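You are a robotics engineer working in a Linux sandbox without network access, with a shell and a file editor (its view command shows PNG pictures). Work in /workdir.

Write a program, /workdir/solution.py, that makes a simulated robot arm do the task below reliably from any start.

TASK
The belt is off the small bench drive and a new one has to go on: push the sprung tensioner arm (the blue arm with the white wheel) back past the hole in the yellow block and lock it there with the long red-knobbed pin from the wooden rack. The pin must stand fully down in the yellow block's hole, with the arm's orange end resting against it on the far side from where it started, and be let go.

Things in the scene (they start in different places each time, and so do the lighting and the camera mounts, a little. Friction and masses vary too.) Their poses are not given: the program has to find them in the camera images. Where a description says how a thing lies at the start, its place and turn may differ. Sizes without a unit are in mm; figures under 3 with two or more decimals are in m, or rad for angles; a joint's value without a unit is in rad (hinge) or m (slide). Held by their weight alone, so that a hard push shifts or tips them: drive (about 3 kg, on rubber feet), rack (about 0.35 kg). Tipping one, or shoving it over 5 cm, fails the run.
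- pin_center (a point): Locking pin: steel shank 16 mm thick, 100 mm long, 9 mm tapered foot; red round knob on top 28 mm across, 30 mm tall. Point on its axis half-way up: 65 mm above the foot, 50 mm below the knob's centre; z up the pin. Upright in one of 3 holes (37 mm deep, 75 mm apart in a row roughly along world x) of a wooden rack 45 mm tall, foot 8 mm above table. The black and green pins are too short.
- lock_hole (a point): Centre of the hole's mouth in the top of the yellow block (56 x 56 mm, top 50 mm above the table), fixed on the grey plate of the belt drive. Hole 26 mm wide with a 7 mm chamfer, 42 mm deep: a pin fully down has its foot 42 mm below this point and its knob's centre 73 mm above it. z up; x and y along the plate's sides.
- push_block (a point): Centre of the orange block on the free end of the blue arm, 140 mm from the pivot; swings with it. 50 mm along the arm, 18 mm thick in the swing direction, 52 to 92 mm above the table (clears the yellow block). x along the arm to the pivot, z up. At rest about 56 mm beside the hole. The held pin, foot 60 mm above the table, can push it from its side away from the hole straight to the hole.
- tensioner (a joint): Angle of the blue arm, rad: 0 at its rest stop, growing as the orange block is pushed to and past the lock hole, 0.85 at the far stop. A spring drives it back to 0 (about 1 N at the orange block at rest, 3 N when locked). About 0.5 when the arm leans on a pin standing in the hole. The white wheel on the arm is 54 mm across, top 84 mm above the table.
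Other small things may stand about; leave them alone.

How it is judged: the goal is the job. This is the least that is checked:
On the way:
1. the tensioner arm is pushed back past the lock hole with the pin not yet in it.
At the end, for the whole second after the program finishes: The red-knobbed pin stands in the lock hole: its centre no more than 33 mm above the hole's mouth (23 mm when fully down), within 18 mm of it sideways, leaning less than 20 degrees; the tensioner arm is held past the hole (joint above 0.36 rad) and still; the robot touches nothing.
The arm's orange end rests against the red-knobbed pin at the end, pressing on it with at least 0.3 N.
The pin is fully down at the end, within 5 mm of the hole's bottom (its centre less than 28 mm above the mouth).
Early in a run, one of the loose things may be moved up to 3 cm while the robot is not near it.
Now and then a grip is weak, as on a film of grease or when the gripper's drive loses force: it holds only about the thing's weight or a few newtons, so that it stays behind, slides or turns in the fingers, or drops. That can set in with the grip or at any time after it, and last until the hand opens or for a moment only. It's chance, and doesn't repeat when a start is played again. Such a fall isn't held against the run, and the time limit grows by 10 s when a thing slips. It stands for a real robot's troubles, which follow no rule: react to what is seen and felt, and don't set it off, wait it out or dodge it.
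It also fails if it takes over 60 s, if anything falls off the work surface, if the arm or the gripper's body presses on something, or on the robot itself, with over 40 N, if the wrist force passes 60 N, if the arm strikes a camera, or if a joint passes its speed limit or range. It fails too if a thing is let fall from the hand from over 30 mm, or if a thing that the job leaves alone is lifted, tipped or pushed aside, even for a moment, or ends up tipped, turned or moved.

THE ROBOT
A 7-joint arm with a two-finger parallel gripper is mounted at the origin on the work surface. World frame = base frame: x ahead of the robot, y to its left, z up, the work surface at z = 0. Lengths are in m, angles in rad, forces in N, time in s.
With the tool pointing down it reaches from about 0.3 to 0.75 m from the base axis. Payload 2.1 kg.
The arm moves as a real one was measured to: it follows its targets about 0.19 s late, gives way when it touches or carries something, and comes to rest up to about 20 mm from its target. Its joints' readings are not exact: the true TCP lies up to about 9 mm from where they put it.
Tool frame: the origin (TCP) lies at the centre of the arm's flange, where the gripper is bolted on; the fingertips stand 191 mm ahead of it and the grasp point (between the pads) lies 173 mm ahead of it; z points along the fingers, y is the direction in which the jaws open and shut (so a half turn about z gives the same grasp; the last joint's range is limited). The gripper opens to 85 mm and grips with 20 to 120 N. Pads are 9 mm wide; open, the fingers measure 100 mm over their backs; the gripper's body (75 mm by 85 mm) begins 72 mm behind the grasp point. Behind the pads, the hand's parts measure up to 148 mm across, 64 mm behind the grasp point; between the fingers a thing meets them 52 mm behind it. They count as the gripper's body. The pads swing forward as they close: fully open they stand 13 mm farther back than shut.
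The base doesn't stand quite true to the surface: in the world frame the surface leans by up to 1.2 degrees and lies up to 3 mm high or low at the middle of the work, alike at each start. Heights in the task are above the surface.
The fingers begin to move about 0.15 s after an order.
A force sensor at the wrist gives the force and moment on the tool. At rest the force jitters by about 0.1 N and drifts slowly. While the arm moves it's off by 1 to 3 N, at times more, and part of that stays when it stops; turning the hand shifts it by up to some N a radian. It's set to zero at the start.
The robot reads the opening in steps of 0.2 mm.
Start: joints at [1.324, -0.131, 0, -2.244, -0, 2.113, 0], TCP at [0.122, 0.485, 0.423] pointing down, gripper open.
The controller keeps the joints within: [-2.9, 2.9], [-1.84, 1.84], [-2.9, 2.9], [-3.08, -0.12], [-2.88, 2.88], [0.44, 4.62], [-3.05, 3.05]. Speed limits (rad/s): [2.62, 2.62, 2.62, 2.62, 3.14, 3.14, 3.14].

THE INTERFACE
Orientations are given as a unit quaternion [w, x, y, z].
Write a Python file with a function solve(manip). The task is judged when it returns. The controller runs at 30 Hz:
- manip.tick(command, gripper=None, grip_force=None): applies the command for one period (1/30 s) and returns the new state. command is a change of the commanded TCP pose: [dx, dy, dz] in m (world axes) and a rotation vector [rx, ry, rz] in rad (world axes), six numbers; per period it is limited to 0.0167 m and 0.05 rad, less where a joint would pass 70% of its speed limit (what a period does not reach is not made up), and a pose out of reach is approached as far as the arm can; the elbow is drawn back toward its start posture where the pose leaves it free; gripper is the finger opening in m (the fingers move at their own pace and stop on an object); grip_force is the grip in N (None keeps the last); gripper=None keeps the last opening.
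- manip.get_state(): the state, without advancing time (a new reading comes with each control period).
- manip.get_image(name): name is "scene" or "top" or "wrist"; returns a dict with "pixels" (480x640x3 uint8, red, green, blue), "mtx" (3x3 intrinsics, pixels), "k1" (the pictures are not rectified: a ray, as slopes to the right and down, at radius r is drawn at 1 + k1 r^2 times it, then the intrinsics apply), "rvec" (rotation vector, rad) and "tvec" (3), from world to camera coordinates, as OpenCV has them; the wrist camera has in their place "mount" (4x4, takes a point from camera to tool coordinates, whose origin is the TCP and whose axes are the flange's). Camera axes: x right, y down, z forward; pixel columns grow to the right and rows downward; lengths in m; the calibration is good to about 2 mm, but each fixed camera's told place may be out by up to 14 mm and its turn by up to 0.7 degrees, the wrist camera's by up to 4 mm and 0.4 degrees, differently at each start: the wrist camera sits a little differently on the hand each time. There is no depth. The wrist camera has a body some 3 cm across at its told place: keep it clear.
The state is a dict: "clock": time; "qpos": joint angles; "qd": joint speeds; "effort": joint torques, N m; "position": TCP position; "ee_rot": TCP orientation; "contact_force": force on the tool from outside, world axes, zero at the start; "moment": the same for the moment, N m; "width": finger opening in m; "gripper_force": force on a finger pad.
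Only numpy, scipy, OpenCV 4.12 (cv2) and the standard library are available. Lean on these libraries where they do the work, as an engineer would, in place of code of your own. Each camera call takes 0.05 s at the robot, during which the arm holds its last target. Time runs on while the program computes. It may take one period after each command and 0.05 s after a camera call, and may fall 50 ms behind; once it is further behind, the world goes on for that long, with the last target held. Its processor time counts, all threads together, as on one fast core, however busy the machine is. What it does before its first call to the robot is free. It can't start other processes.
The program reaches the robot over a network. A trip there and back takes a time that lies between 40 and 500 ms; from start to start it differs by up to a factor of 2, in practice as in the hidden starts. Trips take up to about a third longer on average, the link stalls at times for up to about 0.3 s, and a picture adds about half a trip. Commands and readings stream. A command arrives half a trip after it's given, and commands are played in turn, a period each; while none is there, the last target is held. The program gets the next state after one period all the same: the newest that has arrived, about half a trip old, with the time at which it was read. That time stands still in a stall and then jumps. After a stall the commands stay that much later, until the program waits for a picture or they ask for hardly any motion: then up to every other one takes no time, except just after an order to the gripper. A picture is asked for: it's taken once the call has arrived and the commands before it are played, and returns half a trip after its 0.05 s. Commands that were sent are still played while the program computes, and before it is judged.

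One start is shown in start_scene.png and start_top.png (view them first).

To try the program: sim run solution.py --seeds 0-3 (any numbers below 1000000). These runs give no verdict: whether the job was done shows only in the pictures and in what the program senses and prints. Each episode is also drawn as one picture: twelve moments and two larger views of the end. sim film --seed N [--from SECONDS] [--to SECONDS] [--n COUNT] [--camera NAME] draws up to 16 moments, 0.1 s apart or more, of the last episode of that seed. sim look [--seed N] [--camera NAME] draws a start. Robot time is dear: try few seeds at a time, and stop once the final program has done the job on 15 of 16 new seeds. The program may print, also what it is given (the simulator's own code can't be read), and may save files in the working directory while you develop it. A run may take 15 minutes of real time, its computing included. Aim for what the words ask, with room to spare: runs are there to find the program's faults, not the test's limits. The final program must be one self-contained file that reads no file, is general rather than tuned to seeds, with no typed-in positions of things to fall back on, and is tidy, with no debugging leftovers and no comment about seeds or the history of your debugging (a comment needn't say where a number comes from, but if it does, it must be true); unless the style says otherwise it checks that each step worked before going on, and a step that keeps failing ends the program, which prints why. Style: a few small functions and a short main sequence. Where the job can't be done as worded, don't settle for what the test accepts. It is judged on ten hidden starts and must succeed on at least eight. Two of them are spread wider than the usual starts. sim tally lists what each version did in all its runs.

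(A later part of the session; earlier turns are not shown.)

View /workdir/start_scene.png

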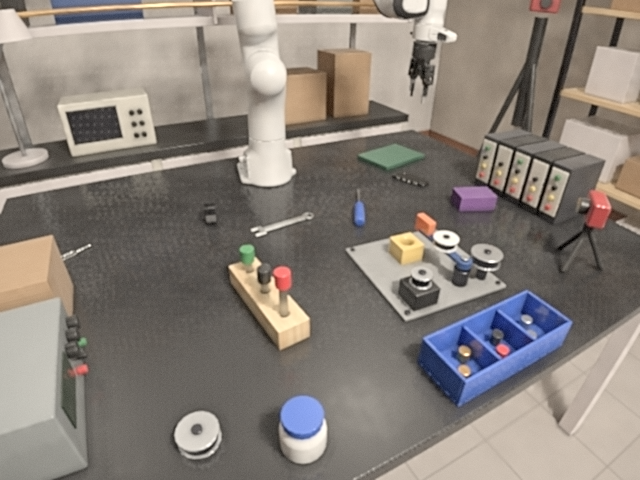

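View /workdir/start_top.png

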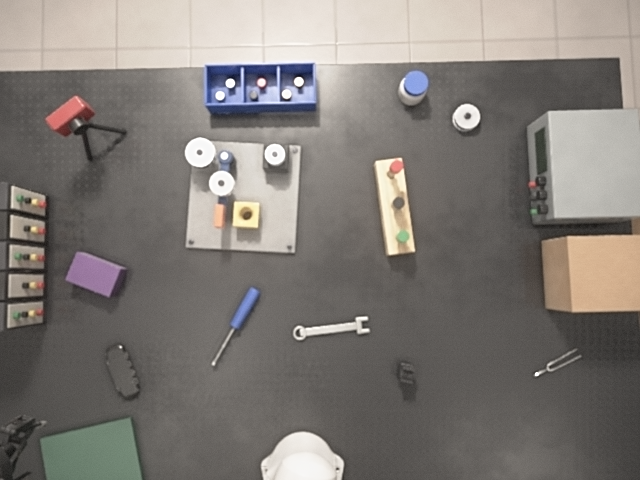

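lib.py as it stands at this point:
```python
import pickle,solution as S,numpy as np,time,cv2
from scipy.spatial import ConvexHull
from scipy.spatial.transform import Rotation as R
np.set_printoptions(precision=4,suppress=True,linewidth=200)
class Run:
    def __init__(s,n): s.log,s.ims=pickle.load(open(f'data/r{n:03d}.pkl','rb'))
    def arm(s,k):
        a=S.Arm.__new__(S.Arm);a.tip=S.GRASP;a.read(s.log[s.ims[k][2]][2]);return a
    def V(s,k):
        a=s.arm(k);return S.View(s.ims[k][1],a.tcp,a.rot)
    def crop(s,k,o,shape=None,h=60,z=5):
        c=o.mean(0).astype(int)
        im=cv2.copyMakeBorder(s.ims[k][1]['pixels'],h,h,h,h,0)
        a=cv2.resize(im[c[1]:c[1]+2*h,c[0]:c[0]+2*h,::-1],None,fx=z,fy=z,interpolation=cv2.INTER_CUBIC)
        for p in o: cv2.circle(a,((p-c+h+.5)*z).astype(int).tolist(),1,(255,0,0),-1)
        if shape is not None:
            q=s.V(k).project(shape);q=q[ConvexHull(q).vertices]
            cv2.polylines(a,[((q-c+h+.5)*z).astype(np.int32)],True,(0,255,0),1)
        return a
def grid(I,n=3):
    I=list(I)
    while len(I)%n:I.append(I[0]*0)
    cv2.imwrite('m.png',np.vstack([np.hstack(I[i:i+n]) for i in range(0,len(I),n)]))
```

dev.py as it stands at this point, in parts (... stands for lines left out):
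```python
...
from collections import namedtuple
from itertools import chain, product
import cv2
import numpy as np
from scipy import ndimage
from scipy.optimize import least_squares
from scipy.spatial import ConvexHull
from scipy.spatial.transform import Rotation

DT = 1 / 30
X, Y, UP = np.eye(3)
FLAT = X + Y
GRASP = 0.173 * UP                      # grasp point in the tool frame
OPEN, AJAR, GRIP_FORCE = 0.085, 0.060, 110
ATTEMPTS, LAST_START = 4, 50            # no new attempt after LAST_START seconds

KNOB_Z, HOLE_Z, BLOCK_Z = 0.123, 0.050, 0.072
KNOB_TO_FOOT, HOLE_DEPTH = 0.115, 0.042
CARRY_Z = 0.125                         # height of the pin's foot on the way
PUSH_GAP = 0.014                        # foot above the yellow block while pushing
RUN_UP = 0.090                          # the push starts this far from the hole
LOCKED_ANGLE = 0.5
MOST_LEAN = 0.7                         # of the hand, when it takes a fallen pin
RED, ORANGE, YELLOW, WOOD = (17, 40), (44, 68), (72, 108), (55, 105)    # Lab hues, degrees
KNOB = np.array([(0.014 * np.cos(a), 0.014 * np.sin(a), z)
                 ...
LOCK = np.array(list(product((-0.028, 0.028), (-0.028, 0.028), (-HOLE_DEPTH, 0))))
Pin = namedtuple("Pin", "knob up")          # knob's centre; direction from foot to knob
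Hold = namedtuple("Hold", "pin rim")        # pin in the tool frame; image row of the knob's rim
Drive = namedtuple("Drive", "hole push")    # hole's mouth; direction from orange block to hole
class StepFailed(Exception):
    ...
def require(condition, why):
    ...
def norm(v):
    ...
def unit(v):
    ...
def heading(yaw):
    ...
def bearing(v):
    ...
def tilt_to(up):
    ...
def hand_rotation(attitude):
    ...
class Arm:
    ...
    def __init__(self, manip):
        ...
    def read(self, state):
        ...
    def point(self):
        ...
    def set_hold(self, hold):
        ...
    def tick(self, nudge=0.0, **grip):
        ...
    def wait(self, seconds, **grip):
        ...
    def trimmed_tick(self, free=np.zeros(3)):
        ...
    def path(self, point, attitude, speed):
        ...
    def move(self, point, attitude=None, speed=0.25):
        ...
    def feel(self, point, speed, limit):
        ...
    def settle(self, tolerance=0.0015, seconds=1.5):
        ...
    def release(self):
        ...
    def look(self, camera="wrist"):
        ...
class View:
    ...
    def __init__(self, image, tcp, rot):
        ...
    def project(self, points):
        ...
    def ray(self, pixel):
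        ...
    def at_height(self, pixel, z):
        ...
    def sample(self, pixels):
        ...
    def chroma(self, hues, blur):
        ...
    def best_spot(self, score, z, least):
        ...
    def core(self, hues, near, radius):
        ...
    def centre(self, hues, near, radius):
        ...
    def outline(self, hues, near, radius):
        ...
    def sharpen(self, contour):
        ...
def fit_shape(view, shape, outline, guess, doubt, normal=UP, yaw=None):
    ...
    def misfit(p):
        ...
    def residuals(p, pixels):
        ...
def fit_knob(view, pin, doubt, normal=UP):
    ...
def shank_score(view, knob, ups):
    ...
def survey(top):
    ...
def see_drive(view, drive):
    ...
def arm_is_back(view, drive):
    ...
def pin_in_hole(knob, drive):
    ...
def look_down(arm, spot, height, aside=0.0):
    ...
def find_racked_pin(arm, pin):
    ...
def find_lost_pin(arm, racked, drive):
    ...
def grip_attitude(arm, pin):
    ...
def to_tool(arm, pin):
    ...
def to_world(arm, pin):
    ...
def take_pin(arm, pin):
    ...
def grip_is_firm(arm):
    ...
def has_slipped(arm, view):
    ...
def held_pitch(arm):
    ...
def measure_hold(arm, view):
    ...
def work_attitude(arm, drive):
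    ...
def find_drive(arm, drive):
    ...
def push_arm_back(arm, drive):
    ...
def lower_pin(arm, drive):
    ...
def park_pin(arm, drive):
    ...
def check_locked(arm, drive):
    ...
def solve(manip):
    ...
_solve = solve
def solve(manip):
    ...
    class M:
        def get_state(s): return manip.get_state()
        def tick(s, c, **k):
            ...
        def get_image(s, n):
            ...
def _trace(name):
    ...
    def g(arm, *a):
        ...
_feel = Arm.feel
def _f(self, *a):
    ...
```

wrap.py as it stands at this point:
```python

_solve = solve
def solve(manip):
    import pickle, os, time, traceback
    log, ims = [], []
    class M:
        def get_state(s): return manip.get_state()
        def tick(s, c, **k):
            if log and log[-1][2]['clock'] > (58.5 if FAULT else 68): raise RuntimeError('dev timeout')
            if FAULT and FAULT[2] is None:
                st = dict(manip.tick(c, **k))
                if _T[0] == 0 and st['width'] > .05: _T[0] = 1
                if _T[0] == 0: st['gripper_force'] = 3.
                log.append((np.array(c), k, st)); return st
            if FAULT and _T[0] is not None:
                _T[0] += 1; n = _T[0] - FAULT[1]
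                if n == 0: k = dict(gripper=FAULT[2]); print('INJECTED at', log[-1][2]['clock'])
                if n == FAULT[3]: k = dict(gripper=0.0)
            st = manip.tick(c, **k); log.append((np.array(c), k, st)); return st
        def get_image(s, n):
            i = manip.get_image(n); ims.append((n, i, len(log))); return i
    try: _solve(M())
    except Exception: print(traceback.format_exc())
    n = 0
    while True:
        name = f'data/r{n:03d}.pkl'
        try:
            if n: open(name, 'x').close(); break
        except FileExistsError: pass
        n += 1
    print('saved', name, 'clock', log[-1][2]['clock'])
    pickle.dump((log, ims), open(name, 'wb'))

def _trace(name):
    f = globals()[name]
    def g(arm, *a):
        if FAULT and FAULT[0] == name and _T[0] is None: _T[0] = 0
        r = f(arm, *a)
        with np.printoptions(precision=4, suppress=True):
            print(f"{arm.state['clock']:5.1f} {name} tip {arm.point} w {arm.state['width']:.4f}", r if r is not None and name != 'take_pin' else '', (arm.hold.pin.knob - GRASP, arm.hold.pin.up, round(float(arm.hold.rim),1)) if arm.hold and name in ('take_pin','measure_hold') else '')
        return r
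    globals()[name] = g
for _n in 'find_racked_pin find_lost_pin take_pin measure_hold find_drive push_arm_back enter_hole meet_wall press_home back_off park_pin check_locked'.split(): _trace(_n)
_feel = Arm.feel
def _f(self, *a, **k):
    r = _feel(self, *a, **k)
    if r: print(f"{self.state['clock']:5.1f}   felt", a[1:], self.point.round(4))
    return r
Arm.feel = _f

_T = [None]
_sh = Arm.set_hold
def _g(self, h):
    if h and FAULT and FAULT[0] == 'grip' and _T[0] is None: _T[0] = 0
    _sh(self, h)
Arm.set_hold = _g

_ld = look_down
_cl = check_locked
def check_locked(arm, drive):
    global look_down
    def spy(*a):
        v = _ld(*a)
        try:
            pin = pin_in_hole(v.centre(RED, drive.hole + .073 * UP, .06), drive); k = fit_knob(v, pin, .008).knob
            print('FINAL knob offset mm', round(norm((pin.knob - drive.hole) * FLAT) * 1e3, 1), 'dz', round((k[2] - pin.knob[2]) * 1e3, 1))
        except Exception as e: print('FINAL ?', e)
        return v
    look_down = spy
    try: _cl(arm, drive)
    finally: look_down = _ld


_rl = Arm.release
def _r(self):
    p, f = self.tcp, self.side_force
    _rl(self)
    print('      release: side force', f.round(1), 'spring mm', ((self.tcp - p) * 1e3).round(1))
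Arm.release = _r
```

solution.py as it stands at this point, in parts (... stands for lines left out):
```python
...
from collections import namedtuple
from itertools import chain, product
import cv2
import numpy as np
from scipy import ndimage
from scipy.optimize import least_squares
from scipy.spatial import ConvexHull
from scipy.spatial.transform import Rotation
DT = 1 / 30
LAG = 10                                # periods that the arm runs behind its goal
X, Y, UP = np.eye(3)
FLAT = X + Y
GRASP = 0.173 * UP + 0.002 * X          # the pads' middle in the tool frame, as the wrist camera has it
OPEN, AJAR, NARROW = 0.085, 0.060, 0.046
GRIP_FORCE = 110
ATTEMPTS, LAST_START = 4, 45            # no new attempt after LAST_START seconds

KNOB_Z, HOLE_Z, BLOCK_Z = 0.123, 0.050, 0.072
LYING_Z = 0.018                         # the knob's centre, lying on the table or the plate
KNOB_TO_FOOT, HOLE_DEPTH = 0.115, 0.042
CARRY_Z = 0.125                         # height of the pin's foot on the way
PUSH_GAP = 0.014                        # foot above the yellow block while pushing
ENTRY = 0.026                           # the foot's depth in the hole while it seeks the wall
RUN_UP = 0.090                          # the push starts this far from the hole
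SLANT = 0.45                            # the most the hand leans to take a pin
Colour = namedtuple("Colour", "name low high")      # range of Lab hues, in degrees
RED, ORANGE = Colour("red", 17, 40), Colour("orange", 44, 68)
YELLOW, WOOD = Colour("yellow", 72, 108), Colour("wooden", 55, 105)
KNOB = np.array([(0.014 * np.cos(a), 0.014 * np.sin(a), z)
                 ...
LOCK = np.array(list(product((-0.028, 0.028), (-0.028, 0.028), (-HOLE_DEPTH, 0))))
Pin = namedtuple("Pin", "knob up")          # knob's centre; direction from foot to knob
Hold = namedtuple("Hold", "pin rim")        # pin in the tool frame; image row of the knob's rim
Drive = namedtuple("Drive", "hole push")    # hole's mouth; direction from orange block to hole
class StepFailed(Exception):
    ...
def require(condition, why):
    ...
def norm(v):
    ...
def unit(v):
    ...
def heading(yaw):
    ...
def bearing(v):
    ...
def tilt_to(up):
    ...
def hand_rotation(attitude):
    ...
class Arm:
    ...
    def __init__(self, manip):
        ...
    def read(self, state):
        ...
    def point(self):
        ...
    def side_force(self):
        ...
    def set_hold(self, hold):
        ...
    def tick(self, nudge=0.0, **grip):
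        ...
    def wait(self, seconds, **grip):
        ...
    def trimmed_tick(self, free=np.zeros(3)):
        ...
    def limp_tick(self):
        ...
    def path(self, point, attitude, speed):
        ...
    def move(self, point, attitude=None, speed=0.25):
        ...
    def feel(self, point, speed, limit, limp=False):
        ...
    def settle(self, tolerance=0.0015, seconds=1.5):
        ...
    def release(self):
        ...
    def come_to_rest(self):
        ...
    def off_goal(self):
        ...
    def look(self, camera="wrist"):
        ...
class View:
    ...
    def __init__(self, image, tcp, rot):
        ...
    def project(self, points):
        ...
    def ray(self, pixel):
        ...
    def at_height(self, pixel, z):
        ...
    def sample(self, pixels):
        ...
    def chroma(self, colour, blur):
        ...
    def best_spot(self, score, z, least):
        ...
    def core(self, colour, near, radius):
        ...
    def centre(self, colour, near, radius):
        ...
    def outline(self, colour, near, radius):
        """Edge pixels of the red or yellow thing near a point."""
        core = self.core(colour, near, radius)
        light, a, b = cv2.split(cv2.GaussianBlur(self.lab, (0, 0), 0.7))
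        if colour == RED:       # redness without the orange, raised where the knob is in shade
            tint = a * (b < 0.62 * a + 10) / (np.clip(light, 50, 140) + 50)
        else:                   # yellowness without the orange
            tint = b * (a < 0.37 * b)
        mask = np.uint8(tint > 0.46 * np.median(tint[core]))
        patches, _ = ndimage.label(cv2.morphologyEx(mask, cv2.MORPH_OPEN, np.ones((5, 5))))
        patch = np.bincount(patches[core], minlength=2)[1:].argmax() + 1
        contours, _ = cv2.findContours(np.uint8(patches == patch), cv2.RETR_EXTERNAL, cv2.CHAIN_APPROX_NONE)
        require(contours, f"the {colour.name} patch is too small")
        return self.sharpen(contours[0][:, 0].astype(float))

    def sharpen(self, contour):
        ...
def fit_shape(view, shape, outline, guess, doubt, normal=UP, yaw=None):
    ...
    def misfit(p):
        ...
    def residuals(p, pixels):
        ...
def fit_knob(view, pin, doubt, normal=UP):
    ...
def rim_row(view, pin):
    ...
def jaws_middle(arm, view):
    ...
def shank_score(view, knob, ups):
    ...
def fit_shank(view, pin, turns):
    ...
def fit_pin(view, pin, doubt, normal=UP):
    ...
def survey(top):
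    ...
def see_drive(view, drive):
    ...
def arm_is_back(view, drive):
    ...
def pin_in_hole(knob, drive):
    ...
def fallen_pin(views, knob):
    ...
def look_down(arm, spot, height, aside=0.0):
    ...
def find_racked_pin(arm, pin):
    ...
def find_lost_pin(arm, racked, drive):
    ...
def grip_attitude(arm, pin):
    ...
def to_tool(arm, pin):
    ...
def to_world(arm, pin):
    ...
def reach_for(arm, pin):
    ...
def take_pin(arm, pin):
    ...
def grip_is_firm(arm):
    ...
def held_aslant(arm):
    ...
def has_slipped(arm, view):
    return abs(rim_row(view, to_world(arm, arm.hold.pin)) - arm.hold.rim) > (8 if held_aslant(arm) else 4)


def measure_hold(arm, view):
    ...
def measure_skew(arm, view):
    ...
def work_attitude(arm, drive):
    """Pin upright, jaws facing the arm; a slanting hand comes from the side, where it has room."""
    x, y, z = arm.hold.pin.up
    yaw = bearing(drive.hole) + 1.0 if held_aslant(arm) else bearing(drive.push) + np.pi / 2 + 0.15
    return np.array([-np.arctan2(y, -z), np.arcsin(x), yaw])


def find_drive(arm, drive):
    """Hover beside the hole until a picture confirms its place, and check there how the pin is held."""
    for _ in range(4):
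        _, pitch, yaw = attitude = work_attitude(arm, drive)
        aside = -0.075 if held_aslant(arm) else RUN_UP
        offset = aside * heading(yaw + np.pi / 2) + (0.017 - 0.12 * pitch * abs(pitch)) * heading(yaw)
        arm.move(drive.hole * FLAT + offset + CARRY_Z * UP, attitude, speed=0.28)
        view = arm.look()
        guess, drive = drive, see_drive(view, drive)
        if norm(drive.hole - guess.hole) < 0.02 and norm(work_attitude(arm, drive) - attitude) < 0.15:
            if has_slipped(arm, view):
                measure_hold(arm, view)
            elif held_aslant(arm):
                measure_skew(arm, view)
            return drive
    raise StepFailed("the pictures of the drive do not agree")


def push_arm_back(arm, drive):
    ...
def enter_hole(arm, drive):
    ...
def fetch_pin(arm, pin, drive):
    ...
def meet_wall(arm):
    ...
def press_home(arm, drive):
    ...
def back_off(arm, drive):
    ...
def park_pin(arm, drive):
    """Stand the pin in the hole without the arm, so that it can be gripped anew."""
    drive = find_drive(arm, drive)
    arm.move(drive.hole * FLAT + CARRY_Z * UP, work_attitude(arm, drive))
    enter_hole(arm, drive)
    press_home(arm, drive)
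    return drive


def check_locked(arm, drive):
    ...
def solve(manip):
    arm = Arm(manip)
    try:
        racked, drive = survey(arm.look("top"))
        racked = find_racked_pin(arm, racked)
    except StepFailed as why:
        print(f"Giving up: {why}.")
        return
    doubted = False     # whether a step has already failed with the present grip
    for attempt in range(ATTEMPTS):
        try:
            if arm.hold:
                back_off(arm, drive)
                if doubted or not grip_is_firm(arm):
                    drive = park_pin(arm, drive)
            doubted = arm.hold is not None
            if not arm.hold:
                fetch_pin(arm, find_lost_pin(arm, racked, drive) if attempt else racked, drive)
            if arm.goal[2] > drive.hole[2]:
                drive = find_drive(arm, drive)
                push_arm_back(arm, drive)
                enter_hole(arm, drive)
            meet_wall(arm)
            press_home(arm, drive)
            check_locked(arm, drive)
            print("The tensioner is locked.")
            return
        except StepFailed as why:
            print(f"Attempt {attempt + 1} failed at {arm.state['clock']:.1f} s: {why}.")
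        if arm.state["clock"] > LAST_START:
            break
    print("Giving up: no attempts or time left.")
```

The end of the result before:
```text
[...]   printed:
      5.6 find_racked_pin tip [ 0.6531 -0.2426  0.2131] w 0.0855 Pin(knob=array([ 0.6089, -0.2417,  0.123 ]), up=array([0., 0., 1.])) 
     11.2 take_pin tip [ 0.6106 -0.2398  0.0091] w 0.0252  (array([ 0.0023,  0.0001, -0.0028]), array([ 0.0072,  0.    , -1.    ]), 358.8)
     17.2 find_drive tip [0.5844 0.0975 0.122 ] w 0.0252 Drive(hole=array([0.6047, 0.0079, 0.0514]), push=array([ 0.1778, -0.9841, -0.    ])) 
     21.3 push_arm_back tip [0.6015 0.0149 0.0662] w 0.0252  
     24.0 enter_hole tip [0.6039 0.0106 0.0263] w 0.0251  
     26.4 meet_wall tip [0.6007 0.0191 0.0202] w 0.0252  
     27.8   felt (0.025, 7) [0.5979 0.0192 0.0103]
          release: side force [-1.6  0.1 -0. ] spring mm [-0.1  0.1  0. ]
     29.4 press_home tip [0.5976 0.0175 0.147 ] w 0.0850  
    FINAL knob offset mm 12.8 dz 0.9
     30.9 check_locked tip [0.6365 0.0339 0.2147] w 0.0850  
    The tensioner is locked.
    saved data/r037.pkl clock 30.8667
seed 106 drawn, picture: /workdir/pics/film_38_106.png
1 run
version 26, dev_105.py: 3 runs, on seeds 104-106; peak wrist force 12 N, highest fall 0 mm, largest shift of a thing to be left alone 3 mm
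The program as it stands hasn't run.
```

```bash
cd /workdir && cat > t7.py <<'E'
from lib import *
import sys
r=Run(int(sys.argv[1]));I=[]
for k,i in enumerate(r.ims):
    if i[0]=='wrist' and r.log[i[2]][2]['width']<.035:
        a=r.arm(k);v=r.V(k);o=v.outline(S.RED,a.point,.04)
        print(k,round(a.state['clock'],1),S.rim_row(v,S.Pin(a.point,S.UP)))
        c=a.state['clock'];im=r.ims[k][1]['pixels'][240:400,240:400,::-1];im=cv2.resize(im,None,fx=3,fy=3,interpolation=cv2.INTER_CUBIC)
        for p in o: cv2.circle(im,((p-240+.5)*3).astype(int).tolist(),1,(255,0,0),-1)
        I.append(im)
grid(I,4)
E
python3 t7.py 38
```

View /workdir/m.png

```text
4 9.0 357.499693341881
5 14.7 356.9195386580145
6 15.7 342.73437719973043
7 19.9 353.4687157580668
8 23.0 339.30012499836965
9 27.0 353.74345969616826
10 29.8 340.7966934144094
15 46.4 354.34969134810444
16 49.6 342.3663699199224
17 53.9 353.97370094216944
```

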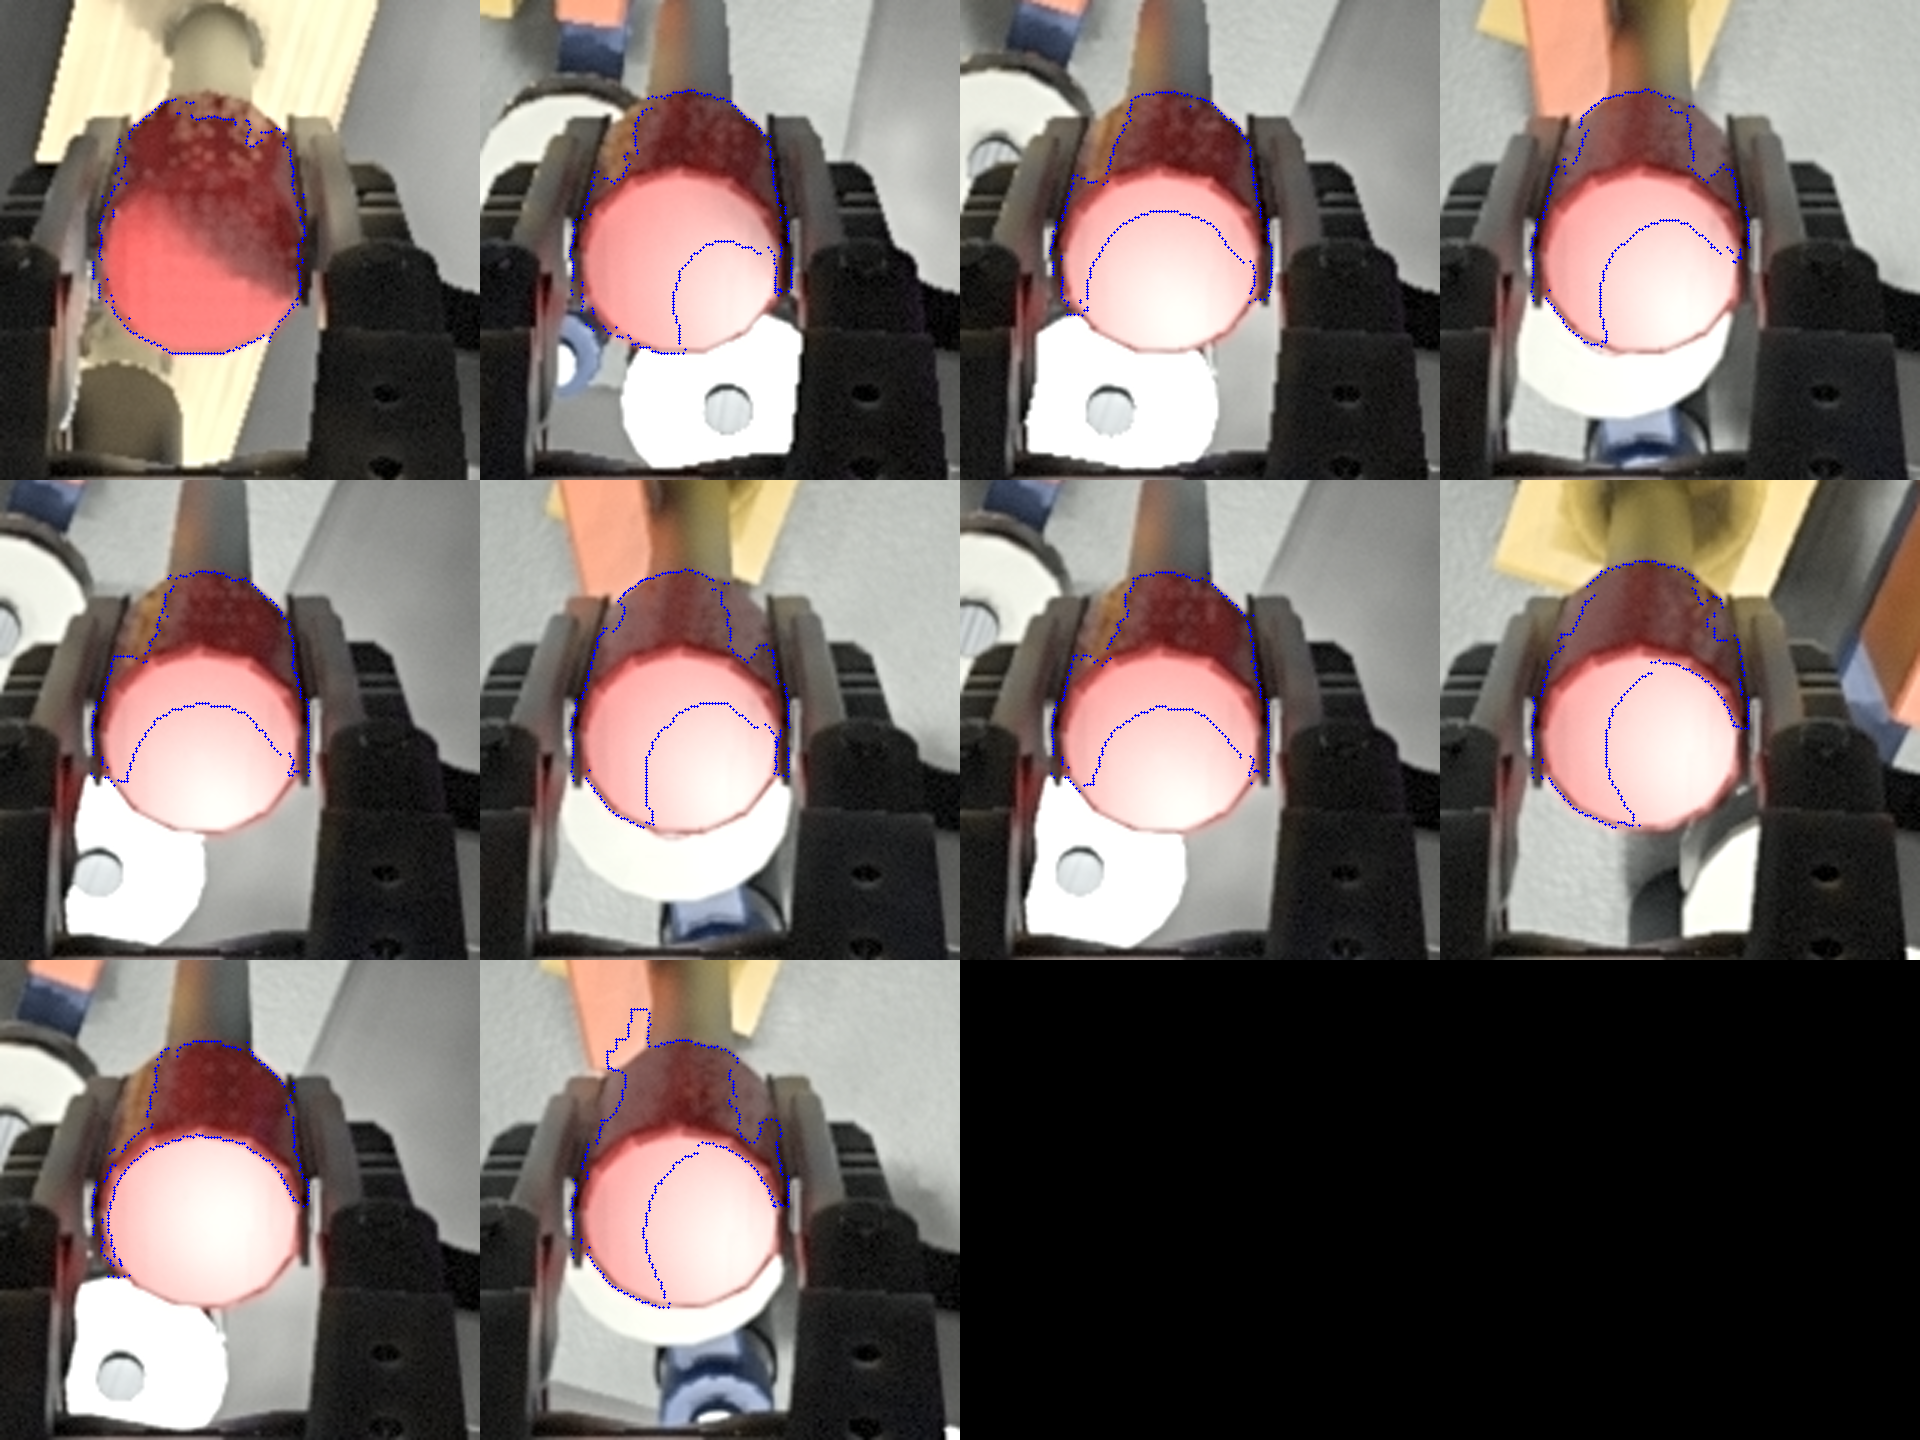

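```bash
cd /workdir && cat > t8.py <<'E'
from lib import *
r=Run(38)
for k in (6,16):
  v=r.V(k)
  for y in range(300,366,4): print(y,*[tuple(int(q) for q in v.lab[y,x]) for x in (295,310,325,335)])
def rim2(view,pin,sil):
    knob=view.project(S.tilt_to(pin.up).apply(S.KNOB)+pin.knob)
    rim=knob[1::2]
    mid=rim.mean(0)
    rows=np.arange(-30,31)
    best=[]
    for sc in (.94,.97,1,1.03,1.06):
        across=2*S.unit(rim-mid)
        px=mid+sc*(rim-mid)+rows[:,None,None]*[0,1]
        c=S.norm(view.sample(px+across)-view.sample(px-across))
        best.append((np.minimum(c,40)*np.abs(across[:,1])).sum(1))
    return mid[1]+rows[np.max(best,0).argmax()]
for n in range(3,39):
    r=Run(n);pin=None;out=[]
    for k,i in enumerate(r.ims):
        if i[0]!='wrist' or i[2]>=len(r.log):continue
        a=r.arm(k);w=a.state['width']
        if not .012<w<.035: pin=None;continue
        v=r.V(k)
        if abs(a.rot.apply(S.UP)[2])<.93: continue
        try:
            if pin is None:
                pin=S.to_tool(a,S.fit_knob(v,S.Pin(a.point,S.UP),.001));r0=S.rim_row(v,S.to_world(a,pin)),rim2(v,S.to_world(a,pin),0);out.append('|')
            else: out.append(f"{S.rim_row(v,S.to_world(a,pin))-r0[0]:.0f}/{rim2(v,S.to_world(a,pin),0)-r0[1]:.0f}(w{w*1e3:.0f})")
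        except S.StepFailed: out.append('x')
    print(n,*out)
E
python3 t8.py
```

```text
300 (136, 41, 21) (202, 28, 14) (78, 38, 21) (77, 14, 6)
304 (207, 25, 12) (211, 23, 12) (155, 38, 19) (74, 15, 8)
308 (211, 22, 11) (216, 20, 10) (210, 23, 12) (59, 30, 18)
312 (216, 20, 10) (221, 17, 9) (212, 22, 11) (129, 37, 19)
316 (220, 17, 9) (226, 14, 8) (218, 18, 10) (171, 33, 16)
320 (226, 14, 8) (232, 11, 7) (222, 16, 9) (204, 26, 13)
324 (230, 12, 8) (237, 8, 6) (227, 13, 8) (212, 22, 11)
328 (234, 10, 6) (242, 5, 5) (232, 10, 7) (218, 19, 10)
332 (238, 8, 6) (247, 3, 4) (236, 8, 6) (221, 17, 9)
336 (240, 7, 5) (251, 1, 4) (240, 6, 5) (223, 16, 9)
340 (240, 6, 5) (253, 0, 3) (244, 4, 5) (189, 23, 11)
344 (241, 6, 5) (255, -1, 3) (246, 4, 4) (176, 16, 8)
348 (241, 6, 5) (255, -1, 3) (247, 3, 4) (208, 2, 3)
352 (238, 7, 5) (253, 0, 3) (151, 20, 11) (201, -1, 2)
356 (254, 0, 1) (213, 9, 5) (185, 3, 3) (196, -1, 2)
360 (255, 0, 0) (255, 0, 0) (183, -2, 2) (195, -1, 2)
364 (255, 0, 0) (255, 0, 0) (224, -1, 2) (194, -1, 2)
300 (146, 36, 18) (225, 15, 8) (87, 37, 17) (70, 14, 8)
304 (227, 13, 8) (238, 7, 5) (184, 29, 14) (74, 18, 9)
308 (232, 11, 7) (242, 5, 5) (235, 9, 6) (73, 32, 18)
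312 (234, 9, 7) (247, 3, 4) (240, 7, 5) (117, 36, 19)
316 (238, 8, 6) (250, 1, 4) (243, 5, 4) (203, 25, 12)
320 (239, 7, 5) (252, 1, 3) (246, 4, 4) (228, 13, 8)
324 (240, 6, 5) (254, -1, 3) (247, 2, 4) (232, 11, 7)
328 (240, 7, 5) (254, 0, 2) (249, 2, 4) (232, 10, 7)
332 (239, 7, 5) (253, 0, 3) (248, 2, 4) (232, 10, 7)
336 (237, 8, 6) (252, 1, 3) (247, 3, 4) (230, 12, 7)
340 (234, 9, 7) (249, 2, 3) (245, 4, 4) (139, 23, 13)
344 (230, 12, 7) (244, 5, 4) (242, 5, 5) (210, 9, 6)
348 (226, 14, 8) (240, 6, 6) (235, 9, 6) (211, 0, 3)
352 (190, 17, 9) (234, 9, 6) (192, 13, 7) (203, -1, 2)
356 (255, 0, 0) (183, 15, 8) (195, 0, 2) (195, -1, 2)
360 (255, 0, 0) (192, 0, 1) (194, -1, 2) (192, -1, 2)
364 (255, 0, 0) (255, 0, 0) (192, -2, 2) (192, -1, 2)
3 | -0/1(w25) -0/1(w25) 0/1(w25) -1/1(w25) 0/1(w25)
4 | -0/0(w23) -0/-0(w23) -0/0(w23) -0/-0(w23) 1/1(w23)
5 | 1/1(w24) -0/-1(w24) -0/1(w24) -0/1(w24) 1/2(w24)
6 | -0/-0(w26) 0/1(w26) -0/-1(w26) -0/1(w26) 2/-0(w26)
7 | -0/0(w25) -0/1(w25) -0/1(w25) -0/1(w25) 1/1(w25)
8 | -1/1(w25) -0/1(w25)
9 | 0/1(w25) 0/-1(w25) 2/0(w25)
10 | 0/-0(w25) 1/-0(w25) 1/0(w25)
11 | -0/0(w24) 0/1(w24)
12 | x | x | -1/1(w18)
13 | -1/-1(w25) 0/-1(w25) 0/-0(w25)
14 | | 1/1(w25) 1/-0(w25)
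15 |
16 | -0/-3(w25) 1/-3(w25) -0/-4(w25)
17 |
18 | -15/-20(w21) -16/-21(w21) -17/-20(w21) x
19 | -0/-1(w25) 1/-1(w25)
20 |
21 |
22 |
23 | -1/-1(w25) -0/-1(w25)
24 |
25 | -0/-1(w25) -0/-1(w25) -0/-1(w25) -17/-16(w25) -15/-17(w25) -17/-16(w25)
26 | 0/2(w18) 3/4(w18) 1/2(w18)
27 |
28 | 1/-0(w25) 1/-1(w25) 0/1(w25)
29 | -0/-2(w25) -0/-2(w25) 1/-1(w25) 1/-4(w25) 1/-2(w25)
30 | 1/-0(w24) 1/-0(w24) 1/-0(w24)
31 | 0/-2(w25) 0/-2(w25) 1/-1(w25) -21/-26(w19) -19/-25(w19) -21/26(w19)
32 | 0/-0(w25) -1/-0(w25) -1/-1(w25)
33 | -0/-1(w25) -1/-0(w25) -1/-0(w25)
34 | 0/-0(w25) -1/-0(w25) 0/1(w25) 0/1(w25)
35 | | -1/-1(w25) -1/0(w25) 1/-1(w25)
36 | 1/-0(w25) -0/1(w25) -0/1(w25) -0/2(w25)
37 | 0/-0(w25) 0/0(w25) 0/1(w25) 0/-0(w25)
38 | -1/1(w25) -15/-2(w25) -4/2(w25) -18/-2(w25) -4/2(w25) -17/-2(w25) | -12/-3(w25) -0/-2(w25)
```

```bash
cd /workdir && cp solution.py v3.py && python3 - <<'E'
s=open('solution.py').read()
def rep(a,b):
    global s
    assert s.count(a)==1,a
    s=s.replace(a,b)
rep("""        if colour == RED:       # redness without the orange, raised where the knob is in shade
            tint = a * (b < 0.62 * a + 10) / (np.clip(light, 50, 140) + 50)
""","""        if colour == RED:       # redness without the orange, raised where the knob is in shade or glare
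            tint = a * (b < 0.62 * a + np.interp(light, (140, 190), (10, 4)))
            tint /= np.interp(light, (50, 140, 180, 240), (100, 190, 170, 35))
""")
rep("mask = np.uint8(tint > 0.46 * np.median(tint[core]))","mask = np.uint8(ndimage.binary_fill_holes(tint > 0.46 * np.median(tint[core])))")
open('solution.py','w').write(s)
E
python3 t8.py | tail -36; python3 t7.py 38 >/dev/null
cat > t9.py <<'E'
from lib import *
import v3
res=[];T=0
for n in range(3,39):
    r=Run(n)
    for k,i in enumerate(r.ims):
        if i[0]!='wrist' or i[2]>=len(r.log):continue
        a=r.arm(k);v=r.V(k);vo=v3.View(i[1],a.tcp,a.rot)
        if abs(a.rot.apply(S.UP)[2])<.97:continue
        held=.012<a.state['width']<.035
        if held: g=a.point
        else:
            g=v.best_spot(v.chroma(S.RED,5),.123,27)
            if g is None or S.norm(g-a.point)>.13: continue
        try:
            t0=time.time();o1=v.outline(S.RED,g,.04);T=time.time()-t0;o0=vo.outline(S.RED,g,.04)
        except (S.StepFailed,v3.StepFailed): continue
        d=.001 if held else .004
        p0,a0=S.fit_shape(v,S.KNOB,o0,g,d);p1,a1=S.fit_shape(v,S.KNOB,o1,g,d)
        res.append((a0,a1,S.norm(p1-p0)*1e3))
        if abs(a1-a0)>.15 or S.norm(p1-p0)>.002: print(n,k,held,round(a0,2),round(a1,2),((p1-p0)*1e3).round(1))
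print(len(res),np.mean(res,0),T)
E
python3 t9.py
```

View /workdir/m.png

```text
3 | -0/1(w25) -0/1(w25) -0/1(w25) -1/1(w25) 0/1(w25)
4 | -0/0(w23) -0/-0(w23) -0/2(w23) -0/1(w23) 1/1(w23)
5 | 1/1(w24) -0/-0(w24) -0/1(w24) -0/1(w24) 1/2(w24)
6 | -0/-0(w26) 0/1(w26) -0/-1(w26) -0/1(w26) 2/-0(w26)
7 | 0/0(w25) -0/1(w25) -0/1(w25) -0/1(w25) 1/1(w25)
8 | 0/1(w25) 1/2(w25)
9 | 0/-0(w25) 0/-2(w25) 2/-1(w25)
10 | 0/0(w25) 1/-0(w25) 1/0(w25)
11 | -0/0(w24) 0/1(w24)
12 | x x x | -1/1(w18)
13 | -1/-1(w25) 0/-1(w25) 0/-0(w25)
14 | | 1/1(w25) 1/-0(w25)
15 |
16 | 0/-3(w25) 1/-2(w25) 0/-4(w25)
17 |
18 | -13/-20(w21) -14/-20(w21) -15/-21(w21) x
19 | -0/-1(w25) 1/-1(w25)
20 |
21 |
22 |
23 | -1/-1(w25) -0/-1(w25)
24 |
25 | -0/-1(w25) -0/-1(w25) -0/-1(w25) -17/-16(w25) -15/-17(w25) -17/-16(w25)
26 | 0/2(w18) 3/4(w18) 1/2(w18)
27 |
28 | 1/-0(w25) 1/-1(w25) 0/1(w25)
29 | 2/-3(w25) 2/-2(w25) 2/-4(w25) 2/-4(w25) 3/-2(w25)
30 | 1/-0(w24) 1/-0(w24) 1/-0(w24)
31 | 2/-2(w25) 2/-2(w25) 2/-4(w25) -19/-26(w19) -17/-25(w19) -19/26(w19)
32 | 2/-0(w25) -1/-0(w25) -1/-0(w25)
33 | -0/-1(w25) -1/-0(w25) -0/-0(w25)
34 | 0/0(w25) -1/-0(w25) 0/1(w25) 0/1(w25)
35 | | -1/-2(w25) -1/0(w25) 1/-0(w25)
36 | 1/-0(w25) -0/1(w25) -0/1(w25) -0/2(w25)
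37 | 0/-1(w25) 0/-1(w25) 0/-0(w25) 0/-1(w25)
38 | -0/1(w25) -2/-2(w25) 0/2(w25) -4/-2(w25) 1/1(w25) -4/-2(w25) | -1/-2(w25) 0/1(w25)
6 10 False 0.35 0.33 [-1.7 -0.6  3.1]
7 1 False 1.0 0.8 [-0.5  0.2  0.9]
7 2 False 0.99 0.83 [-0.5  0.1  0.8]
25 3 False 0.94 0.78 [-0.2  0.   0.3]
32 8 False 0.89 0.9 [ 0.1  0.6 -2.6]
38 5 True 0.54 0.71 [ 0.6  0.2 -1.1]
38 6 True 0.45 0.73 [-0.1 -0.1 -0.5]
38 7 True 0.45 0.68 [ 0.  -0.1  0.3]
38 9 True 0.5 0.66 [-0.1 -0.   0.5]
38 14 False 0.55 0.73 [-0.5 -0.1  0.9]
38 15 True 0.44 0.65 [0.1 0.2 0.1]
38 16 True 0.43 0.72 [-0.2 -0.2  0.6]
38 17 True 0.27 0.69 [ 2.5  1.2 -2.1]
317 [0.7255 0.7182 0.2952] 0.03168463706970215
```

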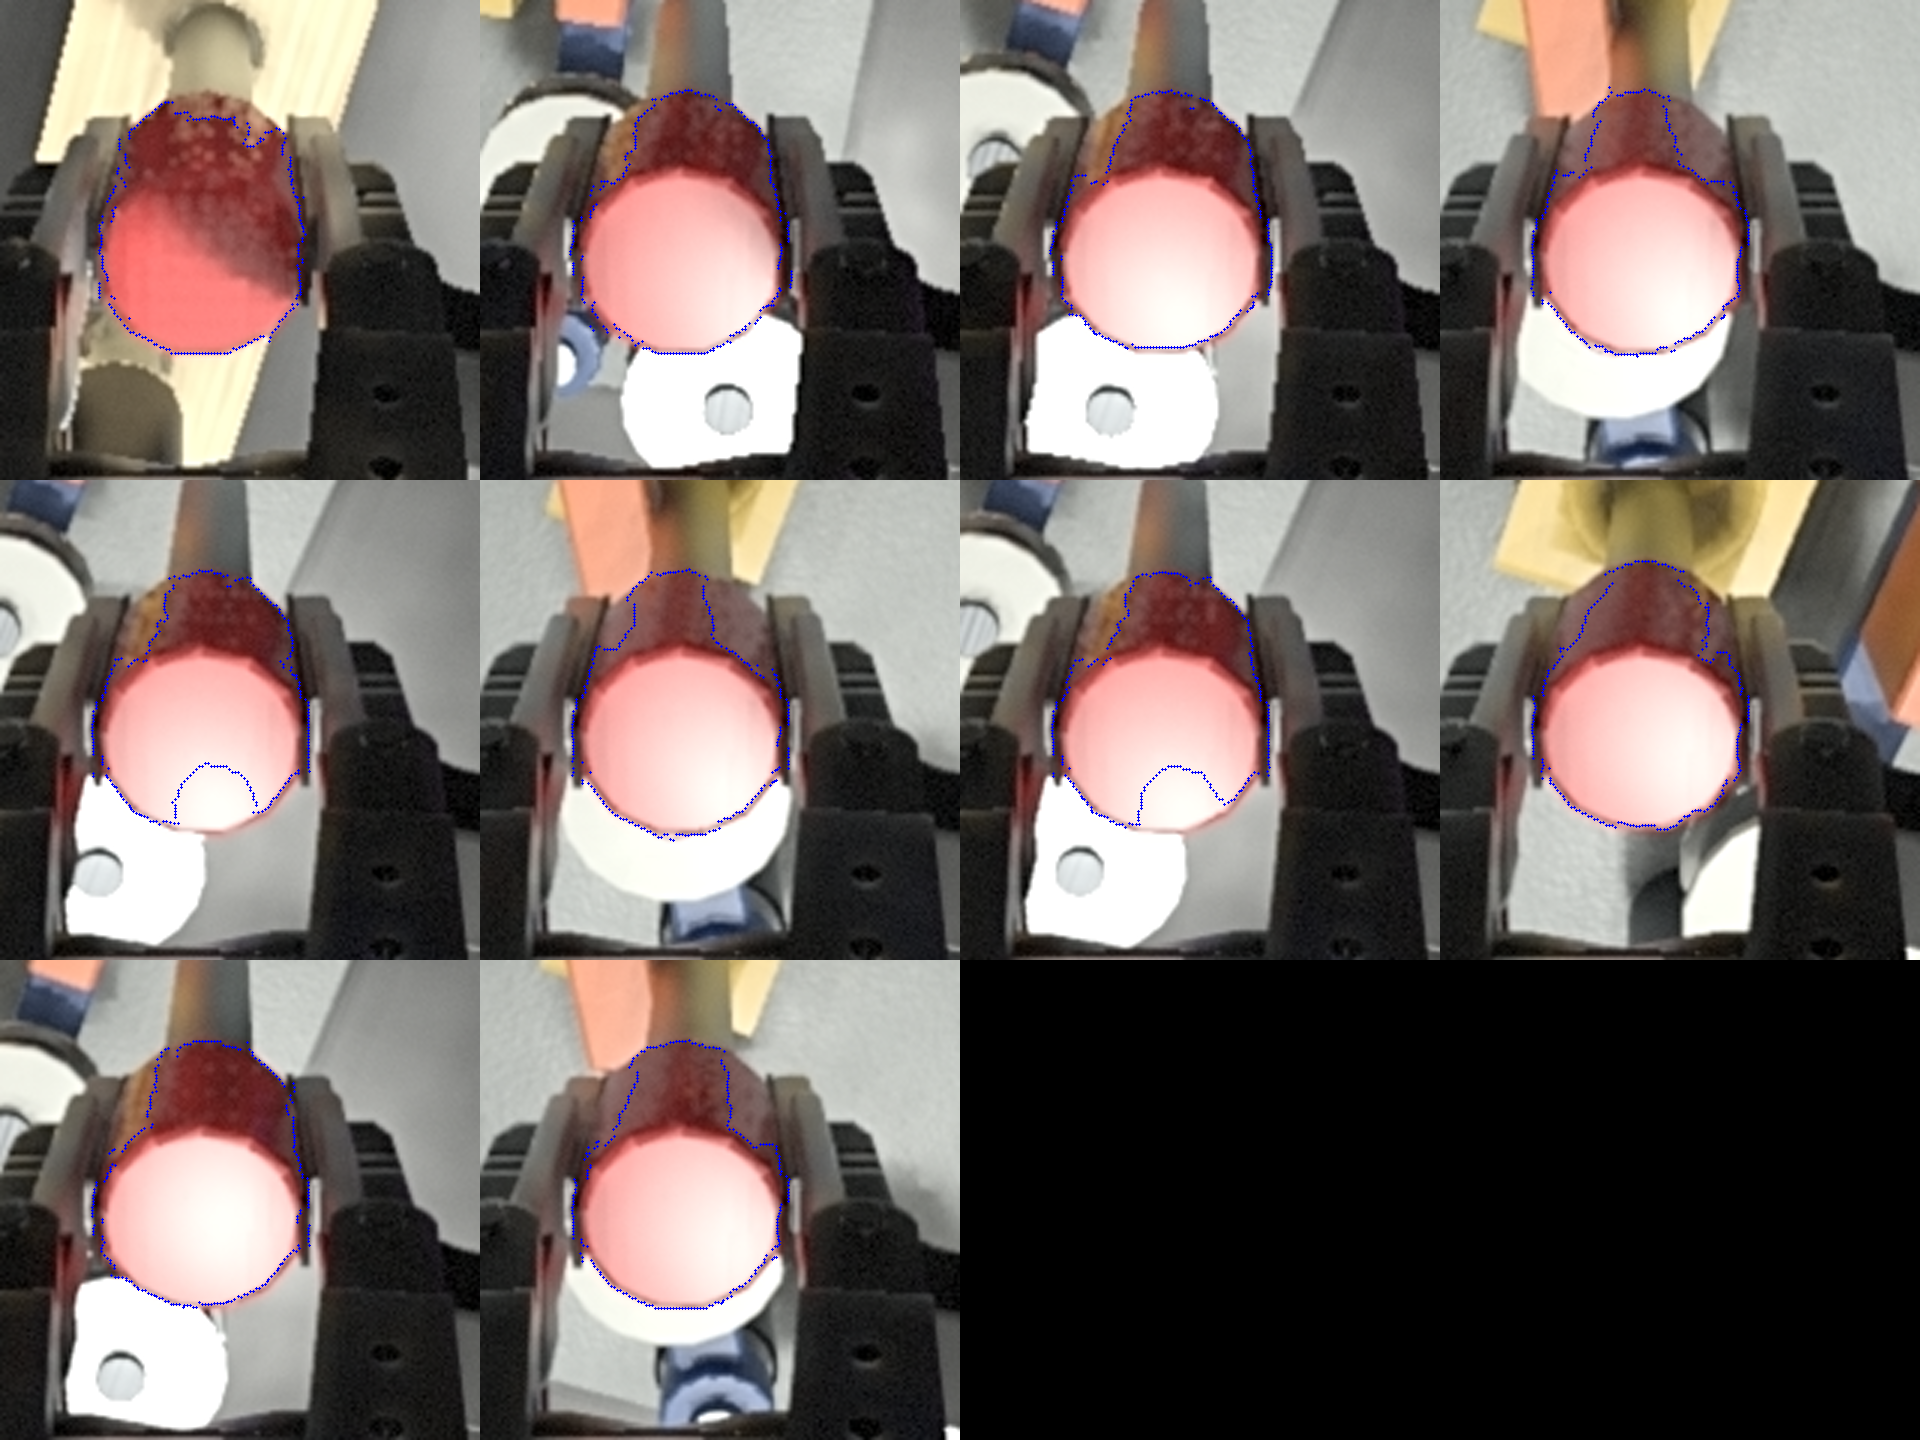

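```bash
cd /workdir && python3 - <<'E'
s=open('solution.py').read()
def rep(a,b):
    global s
    assert s.count(a)==1,a
    s=s.replace(a,b)
rep("(8 if held_aslant(arm) else 4)","(8 if held_aslant(arm) else 6)")
rep("def find_drive(arm, drive):","def find_drive(arm, drive, doubted):")
rep("            if has_slipped(arm, view):\n                measure_hold","            if doubted or has_slipped(arm, view):\n                measure_hold")
rep("    drive = find_drive(arm, drive)\n    arm.move","    drive = find_drive(arm, drive, doubted=True)\n    arm.move")
rep("drive = find_drive(arm, drive)","drive = find_drive(arm, drive, doubted)")
rep("ATTEMPTS, LAST_START = 4, 45 ","ATTEMPTS, LAST_START = 4, 50 ")
open('solution.py','w').write(s)
w=open('wrap.py').read()
w=w.replace("def g(arm, *a):","def g(arm, *a, **k):").replace("r = f(arm, *a)","r = f(arm, *a, **k)")
open('wrap.py','w').write(w)
from lib import *
for n in range(30,39):
    r=Run(n)
    ks=[k for k,i in enumerate(r.ims) if i[0]=='wrist' and i[2]<len(r.log)]
    g=[k for k in ks if r.log[r.ims[k][2]][2]['width']<.035][0]; a=r.arm(g)
    t=S.to_tool(a,S.fit_knob(r.V(g),S.Pin(a.point,S.UP),0.001)).knob
    a2=r.arm(g-1);v=r.V(g-1);t2=S.to_tool(a2,S.fit_knob(v,S.Pin(a.point,S.UP),0.001)).knob
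    i=r.ims[g][2];M=np.array([s['moment'] for c,k,s in r.log[i-30:i+45]]);P=np.array([s['position']+R.from_quat(s['ee_rot'],scalar_first=True).apply([0,0,.288]) for c,k,s in r.log[i:i+45]])
    lo=P[:,2]<P[0,2]+.035
    print(n,(t*1e3).round(1),(t2*1e3).round(1),round(S.jaws_middle(a2,v)[1]*1e3,1),'M close',np.abs(M[:30,:2]).max(0),'lift',np.abs(M[30:,:2]).max(0),'drift',(np.abs(P[lo]-P[0]).max(0)[:2]*1e3).round(1))
E
```

```text
30 [  0.8   3.2 172.6] [  0.1   3.2 171.2] 3.6 M close [0.1376 0.2184] lift [0.1894 0.4436] drift [2.  1.4]
31 [  2.3  -0.3 171.9] [  1.9  -1.2 171.2] 0.1 M close [0.0811 0.113 ] lift [0.3787 0.4795] drift [3.2 2.1]
32 [  3.  -1. 172.] [  3.9  -2.6 172.4] -0.8 M close [0.3275 0.3389] lift [0.1634 0.5082] drift [3.5 0.7]
33 [  1.9   1.8 170.8] [  2.5   1.3 171.7] 2.4 M close [0.2135 0.1702] lift [0.3354 0.4874] drift [2.2 1.9]
34 [  5.9   1.1 171.9] [  5.    0.6 170.2] 1.2 M close [0.6491 0.1585] lift [0.1993 0.4605] drift [5.4 2.6]
35 [  3.9   1.3 172.9] [  4.1  -0.2 172.6] 0.8 M close [0.1742 0.1592] lift [0.2164 0.4738] drift [6.9 2. ]
36 [  5.1   2.9 170.6] [  4.4   0.5 169.4] 2.5 M close [0.1581 0.1255] lift [0.3286 0.3477] drift [2.3 1.8]
37 [  5.1   0.3 171.6] [  5.1   0.2 171.5] 0.5 M close [0.2339 0.2049] lift [0.2015 0.4199] drift [4.1 1.5]
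38 [  4.8  -2.5 171.7] [  5.2  -4.2 171.3] -2.5 M close [0.7381 0.252 ] lift [0.4506 0.2833] drift [0.8 3.4]
```

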